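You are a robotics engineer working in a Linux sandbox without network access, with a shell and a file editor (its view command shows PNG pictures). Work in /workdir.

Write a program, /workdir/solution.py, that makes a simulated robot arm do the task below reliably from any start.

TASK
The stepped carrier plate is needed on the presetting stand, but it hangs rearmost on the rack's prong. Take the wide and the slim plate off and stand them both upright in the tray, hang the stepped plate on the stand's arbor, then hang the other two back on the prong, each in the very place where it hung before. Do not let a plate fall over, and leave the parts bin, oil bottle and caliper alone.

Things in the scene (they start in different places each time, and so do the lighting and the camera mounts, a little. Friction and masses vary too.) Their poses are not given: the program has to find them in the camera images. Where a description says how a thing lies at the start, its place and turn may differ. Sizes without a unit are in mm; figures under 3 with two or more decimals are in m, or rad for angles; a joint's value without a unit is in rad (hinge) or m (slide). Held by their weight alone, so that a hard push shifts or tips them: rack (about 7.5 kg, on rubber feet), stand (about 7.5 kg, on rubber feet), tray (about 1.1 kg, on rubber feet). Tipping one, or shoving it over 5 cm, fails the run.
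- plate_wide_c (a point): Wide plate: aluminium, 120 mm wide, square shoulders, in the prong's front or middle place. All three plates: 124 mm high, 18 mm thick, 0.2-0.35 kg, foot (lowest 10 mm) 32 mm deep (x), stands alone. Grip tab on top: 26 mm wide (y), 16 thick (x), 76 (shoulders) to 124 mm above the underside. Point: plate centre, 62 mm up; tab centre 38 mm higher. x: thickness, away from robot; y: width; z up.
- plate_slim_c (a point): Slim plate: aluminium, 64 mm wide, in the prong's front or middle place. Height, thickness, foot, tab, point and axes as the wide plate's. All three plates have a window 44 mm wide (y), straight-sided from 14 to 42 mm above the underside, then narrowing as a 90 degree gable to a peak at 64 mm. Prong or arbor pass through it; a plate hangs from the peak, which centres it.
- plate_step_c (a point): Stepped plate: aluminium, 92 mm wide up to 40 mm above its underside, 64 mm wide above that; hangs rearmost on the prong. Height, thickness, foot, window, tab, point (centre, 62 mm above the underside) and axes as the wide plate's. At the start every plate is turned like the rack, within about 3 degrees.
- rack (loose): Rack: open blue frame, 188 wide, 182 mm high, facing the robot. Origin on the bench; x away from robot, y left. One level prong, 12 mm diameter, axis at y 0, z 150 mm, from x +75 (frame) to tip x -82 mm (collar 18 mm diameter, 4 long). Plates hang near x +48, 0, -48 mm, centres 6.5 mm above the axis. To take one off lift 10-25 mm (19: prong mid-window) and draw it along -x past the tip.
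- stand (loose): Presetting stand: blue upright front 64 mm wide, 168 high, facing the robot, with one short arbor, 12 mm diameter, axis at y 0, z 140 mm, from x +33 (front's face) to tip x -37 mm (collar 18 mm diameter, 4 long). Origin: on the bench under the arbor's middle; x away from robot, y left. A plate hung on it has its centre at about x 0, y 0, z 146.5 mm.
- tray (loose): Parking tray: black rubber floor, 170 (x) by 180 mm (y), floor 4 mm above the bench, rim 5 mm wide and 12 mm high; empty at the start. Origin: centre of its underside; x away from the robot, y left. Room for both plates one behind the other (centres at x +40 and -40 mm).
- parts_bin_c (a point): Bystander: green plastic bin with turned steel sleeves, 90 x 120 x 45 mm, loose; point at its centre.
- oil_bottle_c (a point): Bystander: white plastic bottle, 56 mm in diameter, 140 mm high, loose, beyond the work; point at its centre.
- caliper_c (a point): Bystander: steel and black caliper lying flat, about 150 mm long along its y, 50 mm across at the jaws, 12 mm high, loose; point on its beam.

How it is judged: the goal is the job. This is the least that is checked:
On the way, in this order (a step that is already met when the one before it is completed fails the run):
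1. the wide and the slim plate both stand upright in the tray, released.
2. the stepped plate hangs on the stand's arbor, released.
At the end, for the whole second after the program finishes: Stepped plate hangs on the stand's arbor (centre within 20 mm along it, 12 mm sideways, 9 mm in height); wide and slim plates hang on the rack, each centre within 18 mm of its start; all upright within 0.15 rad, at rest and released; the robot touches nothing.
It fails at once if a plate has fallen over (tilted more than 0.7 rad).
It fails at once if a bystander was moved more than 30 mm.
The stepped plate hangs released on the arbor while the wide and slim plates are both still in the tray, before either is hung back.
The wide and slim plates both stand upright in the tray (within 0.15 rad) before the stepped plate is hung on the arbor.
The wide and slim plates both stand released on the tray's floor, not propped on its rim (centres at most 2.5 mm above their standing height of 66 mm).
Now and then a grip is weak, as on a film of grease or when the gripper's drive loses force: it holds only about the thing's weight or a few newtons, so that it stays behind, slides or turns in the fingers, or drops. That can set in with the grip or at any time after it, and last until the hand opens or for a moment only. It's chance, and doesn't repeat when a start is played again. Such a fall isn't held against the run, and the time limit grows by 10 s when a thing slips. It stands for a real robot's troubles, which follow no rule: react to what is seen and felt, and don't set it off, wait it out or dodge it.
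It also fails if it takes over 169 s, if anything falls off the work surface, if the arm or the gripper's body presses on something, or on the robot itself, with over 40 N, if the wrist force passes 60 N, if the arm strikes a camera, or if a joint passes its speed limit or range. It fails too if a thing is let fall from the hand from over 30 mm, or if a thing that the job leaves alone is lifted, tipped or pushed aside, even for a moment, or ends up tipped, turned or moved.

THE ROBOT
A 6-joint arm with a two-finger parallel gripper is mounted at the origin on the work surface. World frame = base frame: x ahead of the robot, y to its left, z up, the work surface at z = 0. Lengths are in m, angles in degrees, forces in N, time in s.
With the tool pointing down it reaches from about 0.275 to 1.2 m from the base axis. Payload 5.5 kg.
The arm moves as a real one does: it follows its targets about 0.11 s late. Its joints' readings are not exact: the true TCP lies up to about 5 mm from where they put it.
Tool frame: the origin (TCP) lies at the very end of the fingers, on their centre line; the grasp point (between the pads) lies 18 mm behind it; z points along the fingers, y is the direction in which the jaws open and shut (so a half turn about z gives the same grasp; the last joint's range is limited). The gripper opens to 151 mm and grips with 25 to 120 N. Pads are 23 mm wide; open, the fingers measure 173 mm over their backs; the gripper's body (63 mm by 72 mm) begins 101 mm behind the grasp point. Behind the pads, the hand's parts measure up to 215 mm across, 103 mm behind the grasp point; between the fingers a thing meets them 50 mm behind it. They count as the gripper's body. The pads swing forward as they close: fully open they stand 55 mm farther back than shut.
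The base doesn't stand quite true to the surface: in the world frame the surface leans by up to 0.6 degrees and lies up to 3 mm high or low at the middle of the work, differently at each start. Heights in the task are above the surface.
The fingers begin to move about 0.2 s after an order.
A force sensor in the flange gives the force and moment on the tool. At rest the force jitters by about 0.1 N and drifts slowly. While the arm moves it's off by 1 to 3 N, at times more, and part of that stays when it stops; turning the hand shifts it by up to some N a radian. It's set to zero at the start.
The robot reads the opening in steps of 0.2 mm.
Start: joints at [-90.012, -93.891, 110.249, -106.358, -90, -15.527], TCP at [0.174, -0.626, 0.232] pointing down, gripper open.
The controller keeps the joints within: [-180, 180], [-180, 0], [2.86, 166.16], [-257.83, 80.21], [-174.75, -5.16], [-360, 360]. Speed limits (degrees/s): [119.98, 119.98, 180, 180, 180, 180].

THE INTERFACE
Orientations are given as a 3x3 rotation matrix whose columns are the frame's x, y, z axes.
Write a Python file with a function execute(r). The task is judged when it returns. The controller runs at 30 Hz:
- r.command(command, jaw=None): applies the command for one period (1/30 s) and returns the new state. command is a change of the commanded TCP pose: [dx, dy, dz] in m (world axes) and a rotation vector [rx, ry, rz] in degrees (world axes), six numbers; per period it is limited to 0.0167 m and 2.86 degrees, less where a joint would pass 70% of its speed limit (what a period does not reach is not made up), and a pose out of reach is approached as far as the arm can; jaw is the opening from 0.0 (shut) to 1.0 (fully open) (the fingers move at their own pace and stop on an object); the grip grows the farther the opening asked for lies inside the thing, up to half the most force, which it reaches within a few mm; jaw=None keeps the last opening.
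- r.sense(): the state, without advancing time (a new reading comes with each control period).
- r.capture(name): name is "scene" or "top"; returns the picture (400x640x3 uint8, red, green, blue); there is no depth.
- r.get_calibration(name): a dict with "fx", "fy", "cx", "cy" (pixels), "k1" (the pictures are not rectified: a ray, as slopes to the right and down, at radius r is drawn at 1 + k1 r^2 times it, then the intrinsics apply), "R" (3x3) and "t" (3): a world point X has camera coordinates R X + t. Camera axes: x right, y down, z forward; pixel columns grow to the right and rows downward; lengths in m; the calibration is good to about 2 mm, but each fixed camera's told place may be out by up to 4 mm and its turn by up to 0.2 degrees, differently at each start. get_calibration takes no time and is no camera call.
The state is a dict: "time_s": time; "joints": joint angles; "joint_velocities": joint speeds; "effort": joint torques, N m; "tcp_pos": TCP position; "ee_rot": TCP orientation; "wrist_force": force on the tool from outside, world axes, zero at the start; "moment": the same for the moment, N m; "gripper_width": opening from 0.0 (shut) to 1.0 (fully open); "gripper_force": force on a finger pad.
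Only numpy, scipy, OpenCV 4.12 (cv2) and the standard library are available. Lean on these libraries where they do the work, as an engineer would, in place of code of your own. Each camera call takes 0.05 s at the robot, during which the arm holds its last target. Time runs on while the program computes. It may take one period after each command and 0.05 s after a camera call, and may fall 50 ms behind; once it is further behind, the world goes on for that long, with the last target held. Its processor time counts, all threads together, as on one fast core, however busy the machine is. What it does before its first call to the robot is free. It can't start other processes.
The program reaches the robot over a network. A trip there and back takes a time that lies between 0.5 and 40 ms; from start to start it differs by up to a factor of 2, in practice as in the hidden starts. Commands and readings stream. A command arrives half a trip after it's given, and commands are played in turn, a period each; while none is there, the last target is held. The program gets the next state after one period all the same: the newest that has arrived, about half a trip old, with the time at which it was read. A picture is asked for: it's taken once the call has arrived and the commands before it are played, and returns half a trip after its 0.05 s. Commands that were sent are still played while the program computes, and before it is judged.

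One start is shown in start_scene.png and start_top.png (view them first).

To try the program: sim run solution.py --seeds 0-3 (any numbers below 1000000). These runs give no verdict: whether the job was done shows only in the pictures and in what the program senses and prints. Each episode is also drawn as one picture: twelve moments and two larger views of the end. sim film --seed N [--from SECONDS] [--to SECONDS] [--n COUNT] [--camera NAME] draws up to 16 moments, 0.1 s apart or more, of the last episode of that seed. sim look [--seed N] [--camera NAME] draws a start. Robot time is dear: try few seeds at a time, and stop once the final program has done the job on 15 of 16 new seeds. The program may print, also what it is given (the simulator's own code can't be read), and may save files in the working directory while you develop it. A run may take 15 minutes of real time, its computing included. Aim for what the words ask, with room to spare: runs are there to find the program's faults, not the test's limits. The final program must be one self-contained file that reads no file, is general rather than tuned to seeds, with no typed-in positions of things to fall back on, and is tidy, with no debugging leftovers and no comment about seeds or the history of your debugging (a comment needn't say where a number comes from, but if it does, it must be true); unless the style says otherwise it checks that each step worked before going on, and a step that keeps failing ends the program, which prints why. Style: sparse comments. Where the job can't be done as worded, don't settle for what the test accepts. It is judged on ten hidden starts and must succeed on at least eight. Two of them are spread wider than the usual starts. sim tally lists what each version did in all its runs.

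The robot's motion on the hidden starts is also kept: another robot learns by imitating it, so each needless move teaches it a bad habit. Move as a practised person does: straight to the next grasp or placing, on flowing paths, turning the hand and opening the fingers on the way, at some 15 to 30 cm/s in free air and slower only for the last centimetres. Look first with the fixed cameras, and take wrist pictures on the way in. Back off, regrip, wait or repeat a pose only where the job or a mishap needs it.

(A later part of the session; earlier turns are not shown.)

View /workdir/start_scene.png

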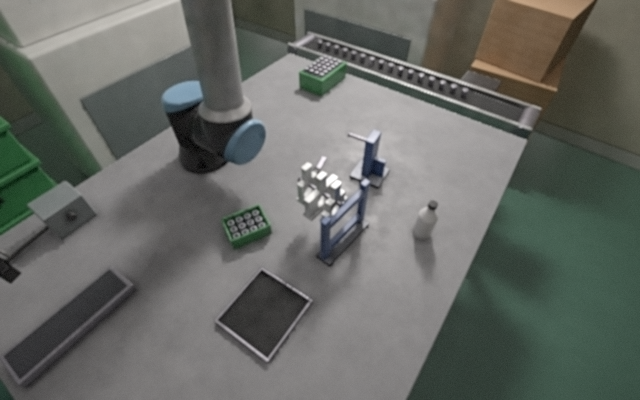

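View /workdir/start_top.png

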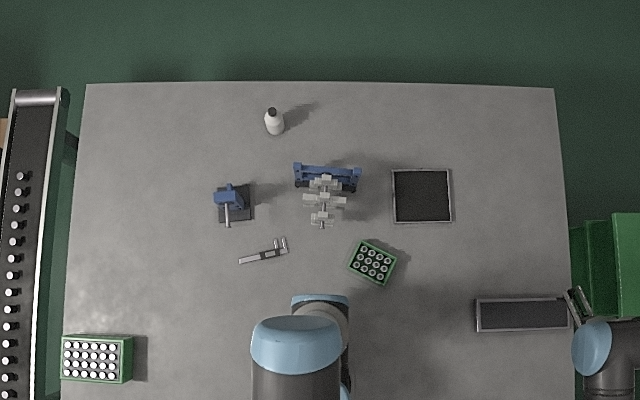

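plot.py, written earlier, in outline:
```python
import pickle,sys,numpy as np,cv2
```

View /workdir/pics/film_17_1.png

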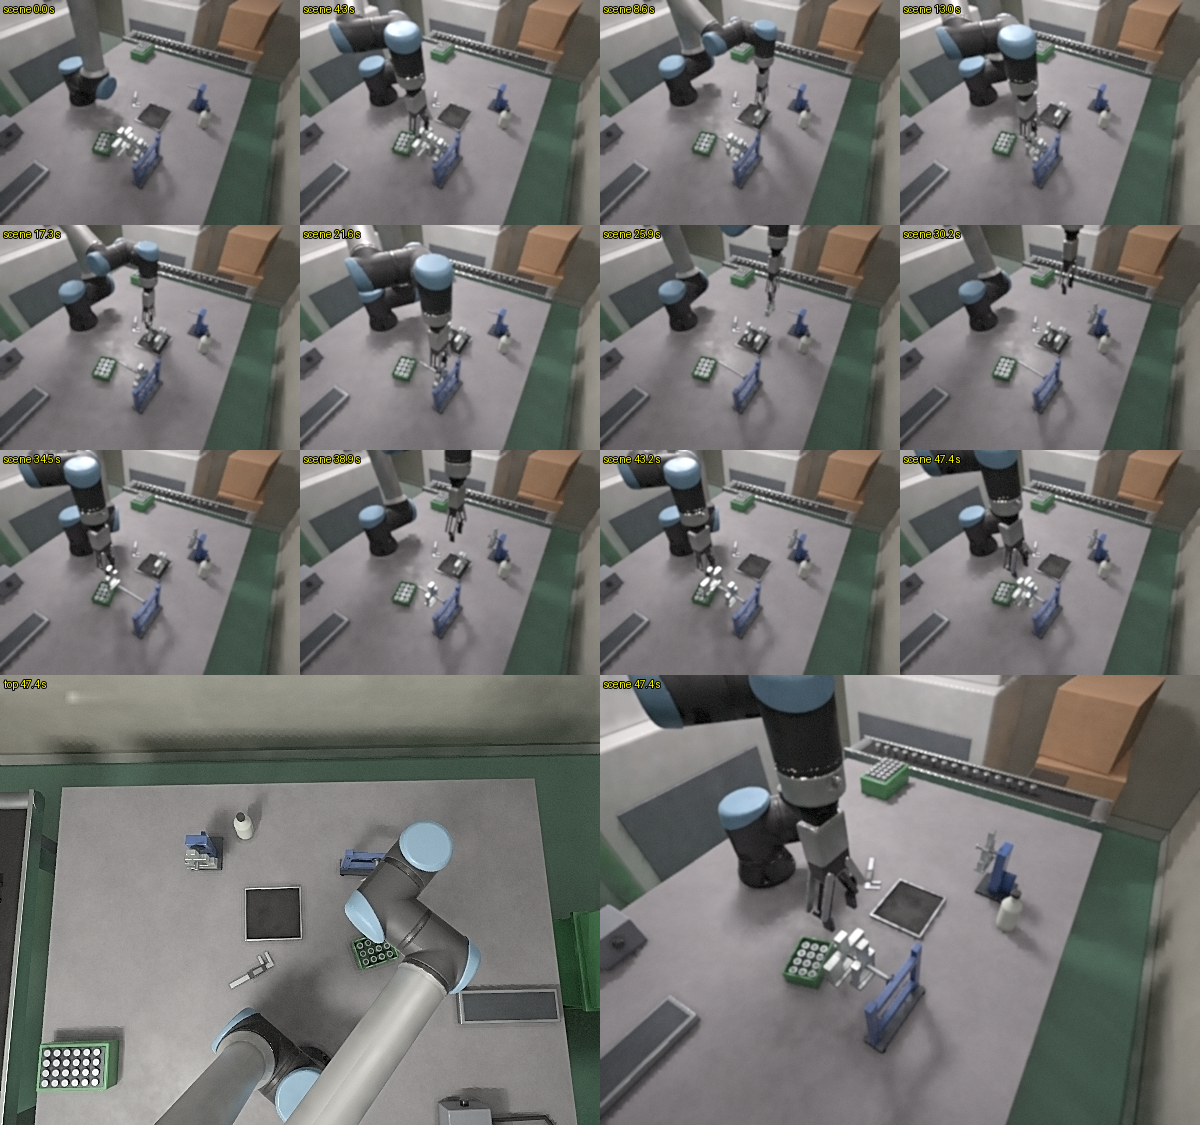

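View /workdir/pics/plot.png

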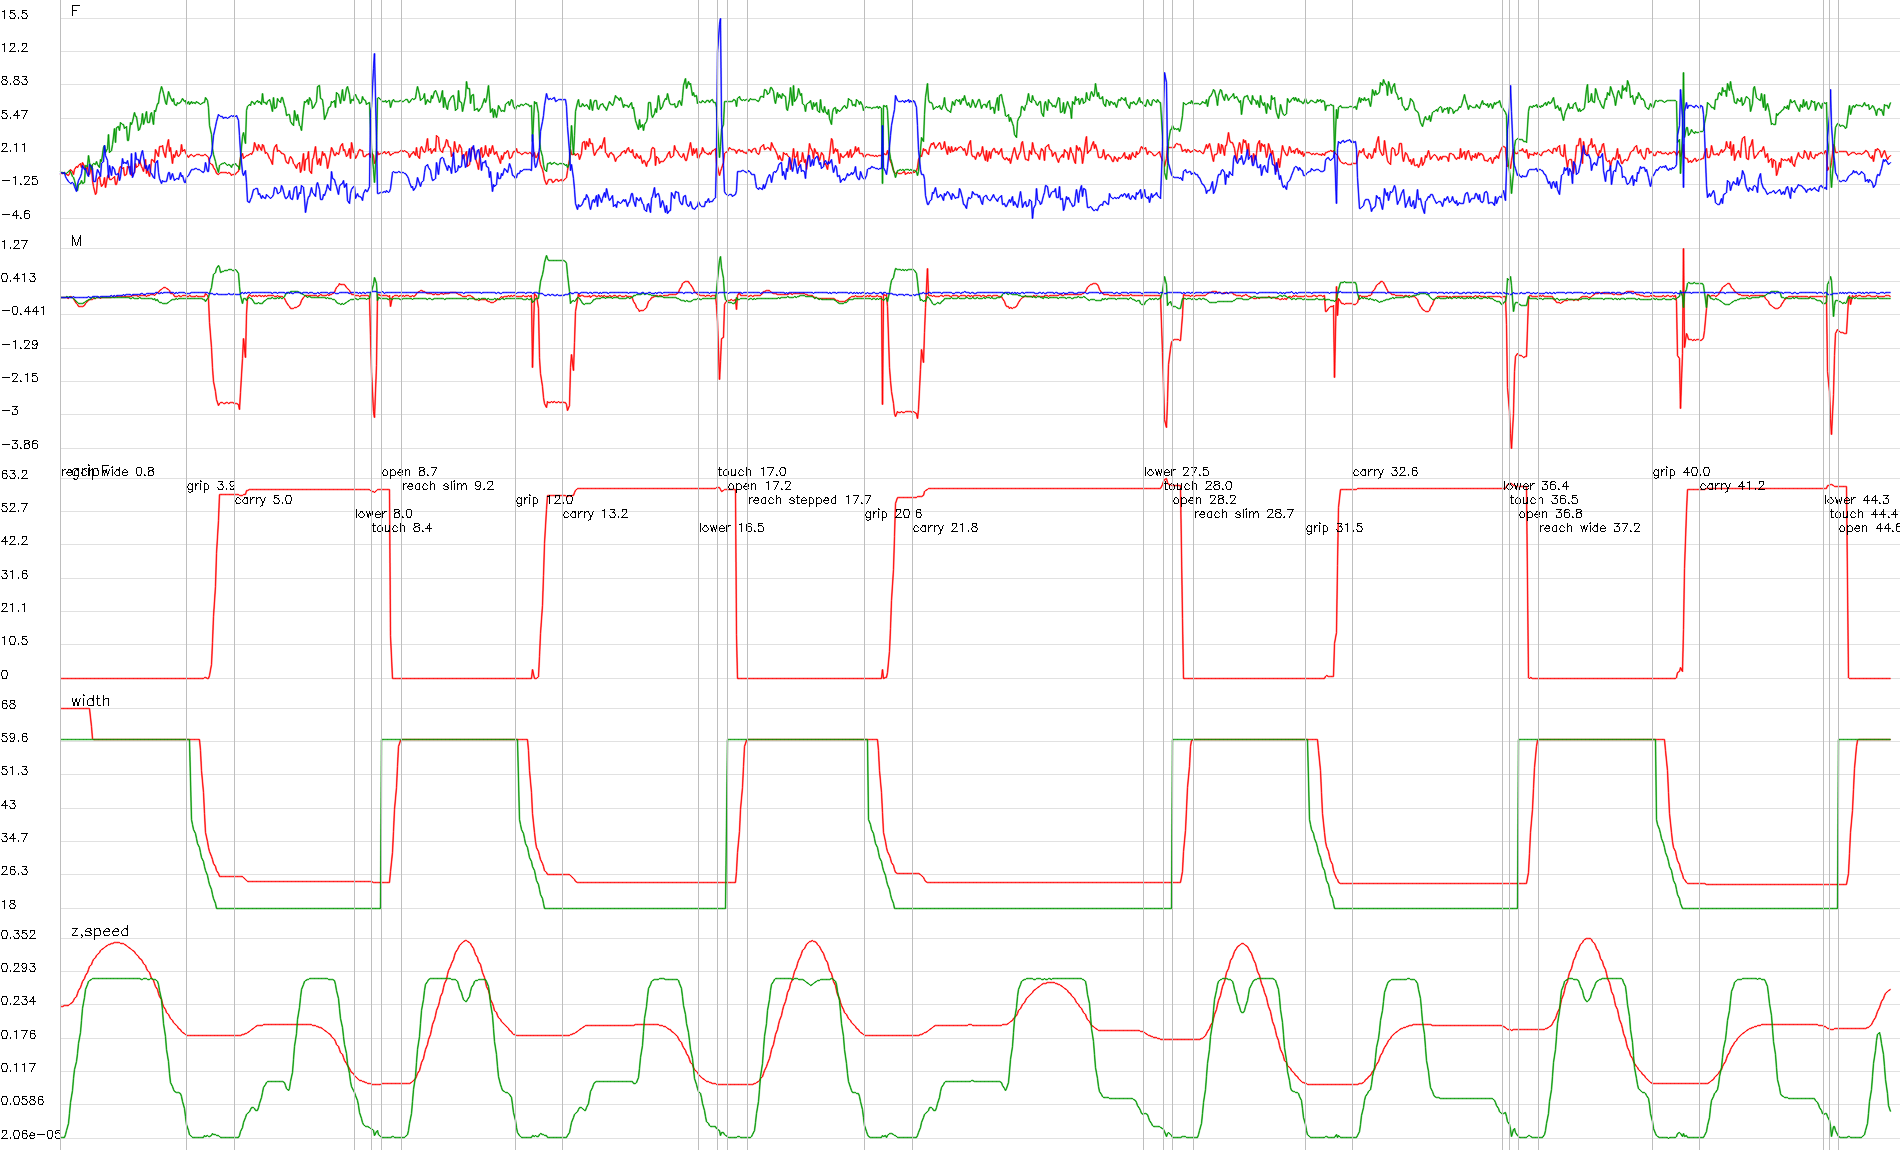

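```bash
cd /workdir; cat > dump.py <<'E'
from plot import *
np.set_printoptions(suppress=True,linewidth=200,precision=2,formatter={'float':lambda x:'%6.2f'%x})
A,marks,_,_=load(sys.argv[1]); t=A['time_s']; mk=dict(marks)
a=list(map(float,sys.argv[2:]))
for t0,t1 in zip(a[::2],a[1::2]):
    I=np.flatnonzero((t>=t0)&(t<=t1)); i0=I[0]; y=A['yaw'][i0]; R=np.array([[np.cos(y),-np.sin(y),0],[np.sin(y),np.cos(y),0],[0,0,1]])
    o=A['tcp_pos'][i0]; c0=A['tcp_pos'][0]-A['cmd'][0]
    print('---')
    for i in I: print('%.2f'%t[i],'p',(A['tcp_pos'][i]-o)@R*1000,'c',(A['cmd'][i]+c0-o)@R*1000,'F',A['F'][i],'M',A['M'][i],'%.1f %.1f g%.1f'%(A['jaw'][i]*151,A['gripper_width'][i]*151,A['gripper_force'][i]),mk.get(i,''))
E
python3 dump.py 0055 4.0 5.5 8.0 8.7 32.0 32.4 36.3 36.7
```

```bash
cd /workdir; sim film --seed 1 --from 3.9 --to 9 --n 6 --camera scene
```

```text
---
4.02 p [  0.00   0.00   0.00] c [  0.07  -0.05  -0.01] F [  1.71   6.97   0.30] M [  0.03  -0.04   0.13] 38.8 60.0 g0.0 
4.05 p [  0.03  -0.02  -0.01] c [  0.07  -0.05  -0.01] F [  1.63   7.06   0.23] M [  0.03  -0.04   0.12] 37.7 60.0 g0.0 
4.08 p [  0.05  -0.03   0.00] c [  0.07  -0.05  -0.01] F [  1.72   6.97   0.40] M [  0.03  -0.03   0.12] 36.5 60.0 g0.0 
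4.12 p [  0.06  -0.04   0.01] c [  0.07  -0.05  -0.01] F [  1.76   7.09   0.38] M [  0.04  -0.03   0.13] 35.4 60.0 g0.0 
4.15 p [  0.06  -0.05   0.01] c [  0.07  -0.05  -0.01] F [  1.83   7.01   0.25] M [  0.03  -0.02   0.12] 34.2 60.0 g0.0 
4.18 p [  0.06  -0.05   0.01] c [  0.07  -0.05  -0.01] F [  1.81   6.96   0.28] M [  0.04  -0.04   0.12] 33.1 60.0 g0.0 
4.22 p [  0.07  -0.05   0.02] c [  0.07  -0.05  -0.01] F [  1.71   6.85   0.17] M [  0.04  -0.03   0.12] 31.9 57.3 g0.0 
4.25 p [  0.07  -0.06   0.03] c [  0.07  -0.05  -0.01] F [  1.73   6.95   0.04] M [  0.02  -0.03   0.13] 30.7 52.2 g0.0 
4.28 p [  0.07  -0.05   0.02] c [  0.07  -0.05  -0.01] F [  1.71   7.04  -0.05] M [  0.03  -0.05   0.12] 29.6 46.9 g0.0 
4.32 p [  0.07  -0.05   0.02] c [  0.07  -0.05  -0.01] F [  1.76   6.99   0.20] M [  0.03  -0.04   0.12] 28.4 41.6 g0.0 
4.35 p [  0.18  -0.29   0.21] c [  0.07  -0.05  -0.01] F [  1.78   7.51   0.98] M [  0.10  -0.10   0.13] 27.3 36.7 g0.0 
4.38 p [  0.16  -0.19   0.16] c [  0.07  -0.05  -0.01] F [  1.57   7.23   0.06] M [  0.04  -0.02   0.13] 26.1 34.5 g0.0 
4.42 p [  0.10  -0.05   0.07] c [  0.07  -0.05  -0.01] F [  1.54   6.56   0.11] M [ -0.04   0.01   0.11] 24.9 33.2 g0.0 
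4.45 p [  0.08  -0.12   0.06] c [  0.07  -0.05  -0.01] F [  1.03   4.76   1.27] M [ -0.65   0.10   0.11] 23.8 32.1 g0.7 
4.48 p [  0.11  -0.19   0.12] c [  0.07  -0.05  -0.01] F [  0.76   3.76   1.79] M [ -1.28   0.27   0.10] 22.6 31.0 g4.2 
4.52 p [  0.16  -0.39   0.24] c [  0.07  -0.05  -0.01] F [  0.83   2.41   2.58] M [ -1.80   0.42   0.10] 21.5 30.1 g11.3 
4.55 p [  0.20  -0.59   0.37] c [  0.07  -0.05  -0.01] F [  0.46   1.76   3.72] M [ -2.14   0.58   0.08] 20.3 29.2 g19.6 
4.58 p [  0.25  -0.74   0.50] c [  0.07  -0.05  -0.01] F [  0.18   1.09   4.61] M [ -2.40   0.65   0.08] 19.2 28.3 g29.0 
4.62 p [  0.29  -0.86   0.61] c [  0.07  -0.05  -0.01] F [ -0.07   0.57   5.09] M [ -2.62   0.74   0.10] 18.0 27.4 g39.2 
4.65 p [  0.34  -0.95   0.69] c [  0.07  -0.05  -0.01] F [ -0.21  -0.06   5.78] M [ -2.77   0.82   0.07] 18.0 26.6 g49.9 
4.68 p [  0.37  -1.03   0.77] c [  0.07  -0.05  -0.01] F [ -0.14   0.65   5.70] M [ -2.71   0.76   0.08] 18.0 25.9 g58.1 
4.72 p [  0.40  -1.04   0.79] c [  0.07  -0.05  -0.01] F [  0.02   0.79   5.62] M [ -2.69   0.64   0.08] 18.0 25.9 g58.1 
4.75 p [  0.41  -1.04   0.81] c [  0.07  -0.05  -0.01] F [ -0.00   0.92   5.60] M [ -2.70   0.67   0.08] 18.0 25.9 g58.1 
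4.78 p [  0.41  -1.04   0.81] c [  0.07  -0.05  -0.01] F [ -0.02   0.85   5.44] M [ -2.71   0.68   0.08] 18.0 25.9 g58.1 
4.82 p [  0.41  -1.04   0.81] c [  0.07  -0.05  -0.01] F [ -0.01   0.95   5.48] M [ -2.70   0.69   0.08] 18.0 25.9 g58.1 
4.85 p [  0.40  -1.04   0.80] c [  0.07  -0.05  -0.01] F [  0.03   0.83   5.55] M [ -2.69   0.68   0.08] 18.0 25.9 g58.1 
4.88 p [  0.41  -1.04   0.81] c [  0.07  -0.05  -0.01] F [ -0.16   0.71   5.44] M [ -2.70   0.69   0.07] 18.0 25.9 g58.1 
4.92 p [  0.41  -1.04   0.80] c [  0.07  -0.05  -0.01] F [  0.02   0.76   5.51] M [ -2.70   0.71   0.09] 18.0 25.9 g58.1 
4.95 p [  0.40  -1.04   0.81] c [  0.07  -0.05  -0.01] F [ -0.08   0.64   5.65] M [ -2.69   0.71   0.08] 18.0 25.9 g58.1 
4.98 p [  0.40  -1.04   0.80] c [  0.07  -0.05  -0.01] F [ -0.29   0.49   5.72] M [ -2.70   0.71   0.09] 18.0 25.9 g58.1 
5.02 p [  0.40  -1.04   0.80] c [  0.07  -0.05  -0.01] F [ -0.17   0.78   5.63] M [ -2.70   0.70   0.08] 18.0 25.9 g58.1 
5.05 p [  0.41  -1.04   0.81] c [  0.07  -0.05   0.03] F [ -0.18   0.75   5.68] M [ -2.71   0.70   0.09] 18.0 25.9 g58.1 carry
5.08 p [  0.40  -1.04   0.80] c [  0.07  -0.05   0.23] F [ -0.22   0.92   5.67] M [ -2.71   0.71   0.08] 18.0 25.9 g58.1 
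5.12 p [  0.40  -1.04   0.81] c [  0.07  -0.05   0.80] F [ -0.01   0.71   5.67] M [ -2.71   0.69   0.08] 18.0 25.9 g58.1 
5.15 p [  0.40  -1.03   0.82] c [  0.07  -0.05   1.82] F [  0.09   0.59   5.22] M [ -2.75   0.60   0.08] 18.0 25.9 g58.1 
5.18 p [  0.39  -1.02   0.91] c [  0.07  -0.05   3.23] F [  0.78   0.33   3.68] M [ -2.87   0.28   0.09] 18.0 25.9 g57.8 
5.22 p [  0.32  -0.93   1.11] c [  0.07  -0.05   4.84] F [  1.50   1.39   2.13] M [ -2.44   0.04   0.11] 18.0 25.9 g57.8 
5.25 p [  0.29  -0.78   1.57] c [  0.07  -0.05   6.51] F [  1.87   3.58  -0.04] M [ -1.56  -0.16   0.12] 18.0 25.9 g57.8 
5.28 p [  0.20  -0.58   2.30] c [  0.07  -0.05   8.18] F [  1.40   4.03  -0.29] M [ -1.06  -0.02   0.11] 18.0 25.7 g58.0 
5.32 p [  0.15  -0.48   3.42] c [  0.07  -0.05   9.87] F [  1.57   2.94   0.15] M [ -1.54  -0.04   0.12] 18.0 25.2 g58.1 
5.35 p [  0.10  -0.36   4.74] c [  0.06  -0.05  11.65] F [  1.71   6.25  -1.03] M [ -0.44  -0.07   0.11] 18.0 24.8 g59.3 
5.38 p [  0.03  -0.17   6.15] c [ -0.00  -0.05  13.54] F [  1.72   6.60  -2.92] M [ -0.00  -0.03   0.12] 18.0 24.6 g59.4 
5.42 p [ -0.05  -0.01   7.62] c [ -0.25  -0.05  15.44] F [  1.83   6.81  -3.03] M [  0.08  -0.01   0.12] 18.0 24.6 g59.5 
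5.45 p [ -0.10   0.04   9.25] c [ -0.94  -0.05  17.10] F [  1.86   6.76  -2.72] M [  0.04  -0.02   0.11] 18.0 24.6 g59.5 
5.48 p [ -0.16   0.03  10.99] c [ -2.23  -0.05  18.23] F [  1.84   7.16  -2.55] M [  0.04  -0.03   0.14] 18.0 24.6 g59.5 
---
8.02 p [  0.00   0.00   0.00] c [  0.32  -0.03  -9.42] F [  1.87   7.75  -1.46] M [  0.06  -0.03   0.12] 18.0 24.6 g59.6 lower
8.05 p [  0.03   0.02  -2.58] c [  0.32  -0.03 -10.46] F [  1.40   7.85  -2.68] M [  0.05  -0.03   0.12] 18.0 24.6 g59.6 
8.08 p [  0.04   0.02  -4.93] c [  0.32  -0.03 -11.24] F [  1.83   7.30  -2.17] M [  0.05  -0.05   0.13] 18.0 24.6 g59.6 
8.12 p [ -0.01   0.03  -7.03] c [  0.32  -0.03 -11.93] F [  2.08   7.34  -2.41] M [  0.05  -0.05   0.11] 18.0 24.6 g59.6 
8.15 p [ -0.06   0.03  -8.71] c [  0.32  -0.03 -12.60] F [  2.32   6.97  -2.42] M [  0.04  -0.03   0.12] 18.0 24.6 g59.6 
8.18 p [ -0.07   0.03 -10.00] c [  0.32  -0.03 -13.27] F [  2.23   7.08  -2.53] M [  0.04  -0.02   0.11] 18.0 24.6 g59.6 
8.22 p [ -0.05   0.02 -11.01] c [  0.32  -0.03 -13.94] F [  2.17   7.63  -2.89] M [  0.05  -0.02   0.13] 18.0 24.6 g59.6 
8.25 p [ -0.01   0.02 -11.83] c [  0.32  -0.03 -14.60] F [  1.58   7.33  -2.18] M [  0.05  -0.03   0.12] 18.0 24.6 g59.6 
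8.28 p [  0.03   0.01 -12.55] c [  0.32  -0.03 -15.27] F [  1.61   7.24  -1.70] M [  0.05  -0.04   0.11] 18.0 24.6 g59.6 
8.32 p [  0.07   0.01 -13.23] c [  0.32  -0.03 -15.94] F [  1.76   6.86  -1.90] M [  0.04  -0.04   0.12] 18.0 24.6 g59.6 
8.35 p [  0.09  -0.00 -13.90] c [  0.32  -0.03 -16.60] F [  1.80   6.98  -1.91] M [  0.04  -0.04   0.12] 18.0 24.6 g59.6 
8.38 p [  0.11  -0.00 -14.56] c [  0.32  -0.03 -17.27] F [  1.93   7.07  -1.45] M [  0.04  -0.03   0.12] 18.0 24.6 g59.6 
8.42 p [  0.16  -0.05 -15.19] c [  0.32  -0.03 -17.94] F [  1.45   4.23   5.98] M [ -0.97   0.12   0.13] 18.0 24.6 g59.2 
8.45 p [  0.55  -0.26 -15.50] c [  0.32  -0.03 -15.22] F [  2.01   2.48   6.59] M [ -1.88   0.15   0.14] 18.0 24.6 g59.0 touch
8.48 p [  0.85  -0.50 -15.89] c [  0.32  -0.03 -15.22] F [  1.72   0.31  10.48] M [ -2.93   0.33   0.16] 18.0 24.3 g59.0 
8.52 p [  1.08  -0.76 -16.03] c [  0.32  -0.03 -15.22] F [  0.86  -1.05  11.99] M [ -3.08   0.51   0.16] 18.0 24.3 g58.5 
8.55 p [  0.93  -0.72 -15.77] c [  0.32  -0.03 -15.22] F [  1.28   2.54   3.25] M [ -1.75   0.35   0.16] 18.0 24.3 g59.2 
8.58 p [  0.60  -0.33 -15.60] c [  0.32  -0.03 -15.22] F [  2.09   7.39  -2.12] M [  0.08  -0.09   0.13] 18.0 24.3 g59.6 
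8.62 p [  0.35  -0.12 -15.51] c [  0.32  -0.03 -15.22] F [  1.81   7.51  -2.17] M [  0.08  -0.01   0.13] 18.0 24.3 g59.6 
8.65 p [  0.26  -0.05 -15.43] c [  0.32  -0.03 -15.22] F [  1.89   7.29  -2.03] M [  0.06  -0.03   0.13] 18.0 24.3 g59.6 
8.68 p [  0.22  -0.03 -15.38] c [  0.32  -0.03 -15.22] F [  1.93   7.20  -2.03] M [  0.06  -0.02   0.12] 60.0 24.3 g59.6 open
---
32.02 p [  0.00   0.00   0.00] c [ -0.10   0.11  -0.12] F [  2.00   6.74   1.39] M [ -0.37  -0.05   0.12] 24.9 33.4 g0.7 
32.05 p [  0.05  -0.04   0.05] c [ -0.10   0.11  -0.12] F [  2.07   6.70   1.49] M [ -0.28  -0.06   0.12] 23.8 32.1 g0.6 
32.08 p [  0.07  -0.05   0.06] c [ -0.10   0.11  -0.12] F [  2.13   6.71   1.33] M [ -0.27  -0.05   0.10] 22.6 31.0 g0.5 
32.12 p [  0.08  -0.06   0.08] c [ -0.10   0.11  -0.12] F [  2.19   6.79   1.20] M [ -0.23  -0.07   0.12] 21.5 29.9 g0.5 
32.15 p [  0.09  -0.07   0.09] c [ -0.10   0.11  -0.12] F [  2.08   6.69   1.36] M [ -0.23  -0.09   0.13] 20.3 28.8 g0.5 
32.18 p [  0.09  -0.07   0.09] c [ -0.10   0.11  -0.12] F [  2.16   6.76   1.48] M [ -0.20  -0.08   0.11] 19.2 27.4 g0.6 
32.22 p [  0.11  -0.14   0.11] c [ -0.10   0.11  -0.12] F [  1.97   1.89   2.05] M [ -2.05  -0.11   0.12] 18.0 26.6 g10.8 
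32.25 p [  0.02  -0.07   0.03] c [ -0.10   0.11  -0.12] F [  1.75   6.29  -3.11] M [  0.27  -0.06   0.13] 18.0 25.4 g14.5 
32.28 p [ -0.16   0.09  -0.13] c [ -0.10   0.11  -0.12] F [  1.72   5.41   2.39] M [ -0.45   0.08   0.12] 18.0 25.0 g35.6 
32.32 p [ -0.01   0.03   0.00] c [ -0.10   0.11  -0.12] F [  1.48   6.55   3.11] M [ -0.03   0.20   0.13] 18.0 24.3 g54.0 
32.35 p [  0.05   0.03   0.07] c [ -0.10   0.11  -0.12] F [  1.07   6.71   2.93] M [ -0.10   0.37   0.14] 18.0 24.1 g59.6 
32.38 p [  0.03   0.04   0.07] c [ -0.10   0.11  -0.12] F [  0.98   6.51   3.15] M [ -0.16   0.38   0.12] 18.0 24.1 g59.6 
---
36.32 p [  0.00   0.00   0.00] c [  2.51  -0.05  -5.50] F [  2.42   6.55  -2.53] M [  0.01  -0.18   0.11] 18.0 24.1 g60.1 
36.35 p [  1.02  -0.02  -1.00] c [  2.52  -0.05  -6.82] F [  2.65   6.48  -2.16] M [  0.01  -0.17   0.11] 18.0 24.1 g60.1 lower
36.38 p [  1.66  -0.01  -2.29] c [  2.52  -0.05  -7.83] F [  2.61   6.35  -1.87] M [  0.01  -0.13   0.12] 18.0 24.1 g60.1 
36.42 p [  2.01   0.01  -3.72] c [  2.52  -0.05  -8.62] F [  2.53   5.98  -2.89] M [  0.02  -0.10   0.11] 18.0 24.1 g60.1 
36.45 p [  2.16   0.05  -5.18] c [  2.52  -0.05  -9.31] F [  1.17   5.76   0.48] M [ -0.69   0.06   0.10] 18.0 24.1 g60.6 
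36.48 p [  2.37  -0.29  -6.21] c [  2.52  -0.05  -9.98] F [  0.62   1.55   4.33] M [ -2.31   0.48   0.09] 18.0 24.1 g61.1 
36.52 p [  2.60  -0.65  -6.94] c [  2.52  -0.05  -6.24] F [  0.77   0.08   6.51] M [ -2.93   0.43   0.09] 18.0 24.1 g61.4 touch
36.55 p [  2.83  -0.97  -7.50] c [  2.52  -0.05  -6.24] F [  0.41  -0.66   8.78] M [ -3.47   0.53   0.08] 18.0 24.1 g61.6 
36.58 p [  2.95  -1.19  -7.74] c [  2.52  -0.05  -6.24] F [  1.19  -2.09   6.16] M [ -3.86   0.31   0.08] 18.0 24.1 g61.5 
36.62 p [  2.80  -1.10  -7.36] c [  2.52  -0.05  -6.24] F [  2.33  -0.03   1.21] M [ -2.97  -0.36   0.12] 18.0 24.1 g60.9 
36.65 p [  2.78  -0.88  -6.76] c [  2.52  -0.05  -6.24] F [  2.05   2.64   0.67] M [ -1.89  -0.19   0.11] 18.0 24.1 g60.7 
36.68 p [  2.75  -0.69  -6.37] c [  2.52  -0.05  -6.24] F [  1.93   3.24   0.37] M [ -1.50  -0.14   0.10] 18.0 24.1 g60.7
```

```text
picture: /workdir/pics/part_0_1.png
```

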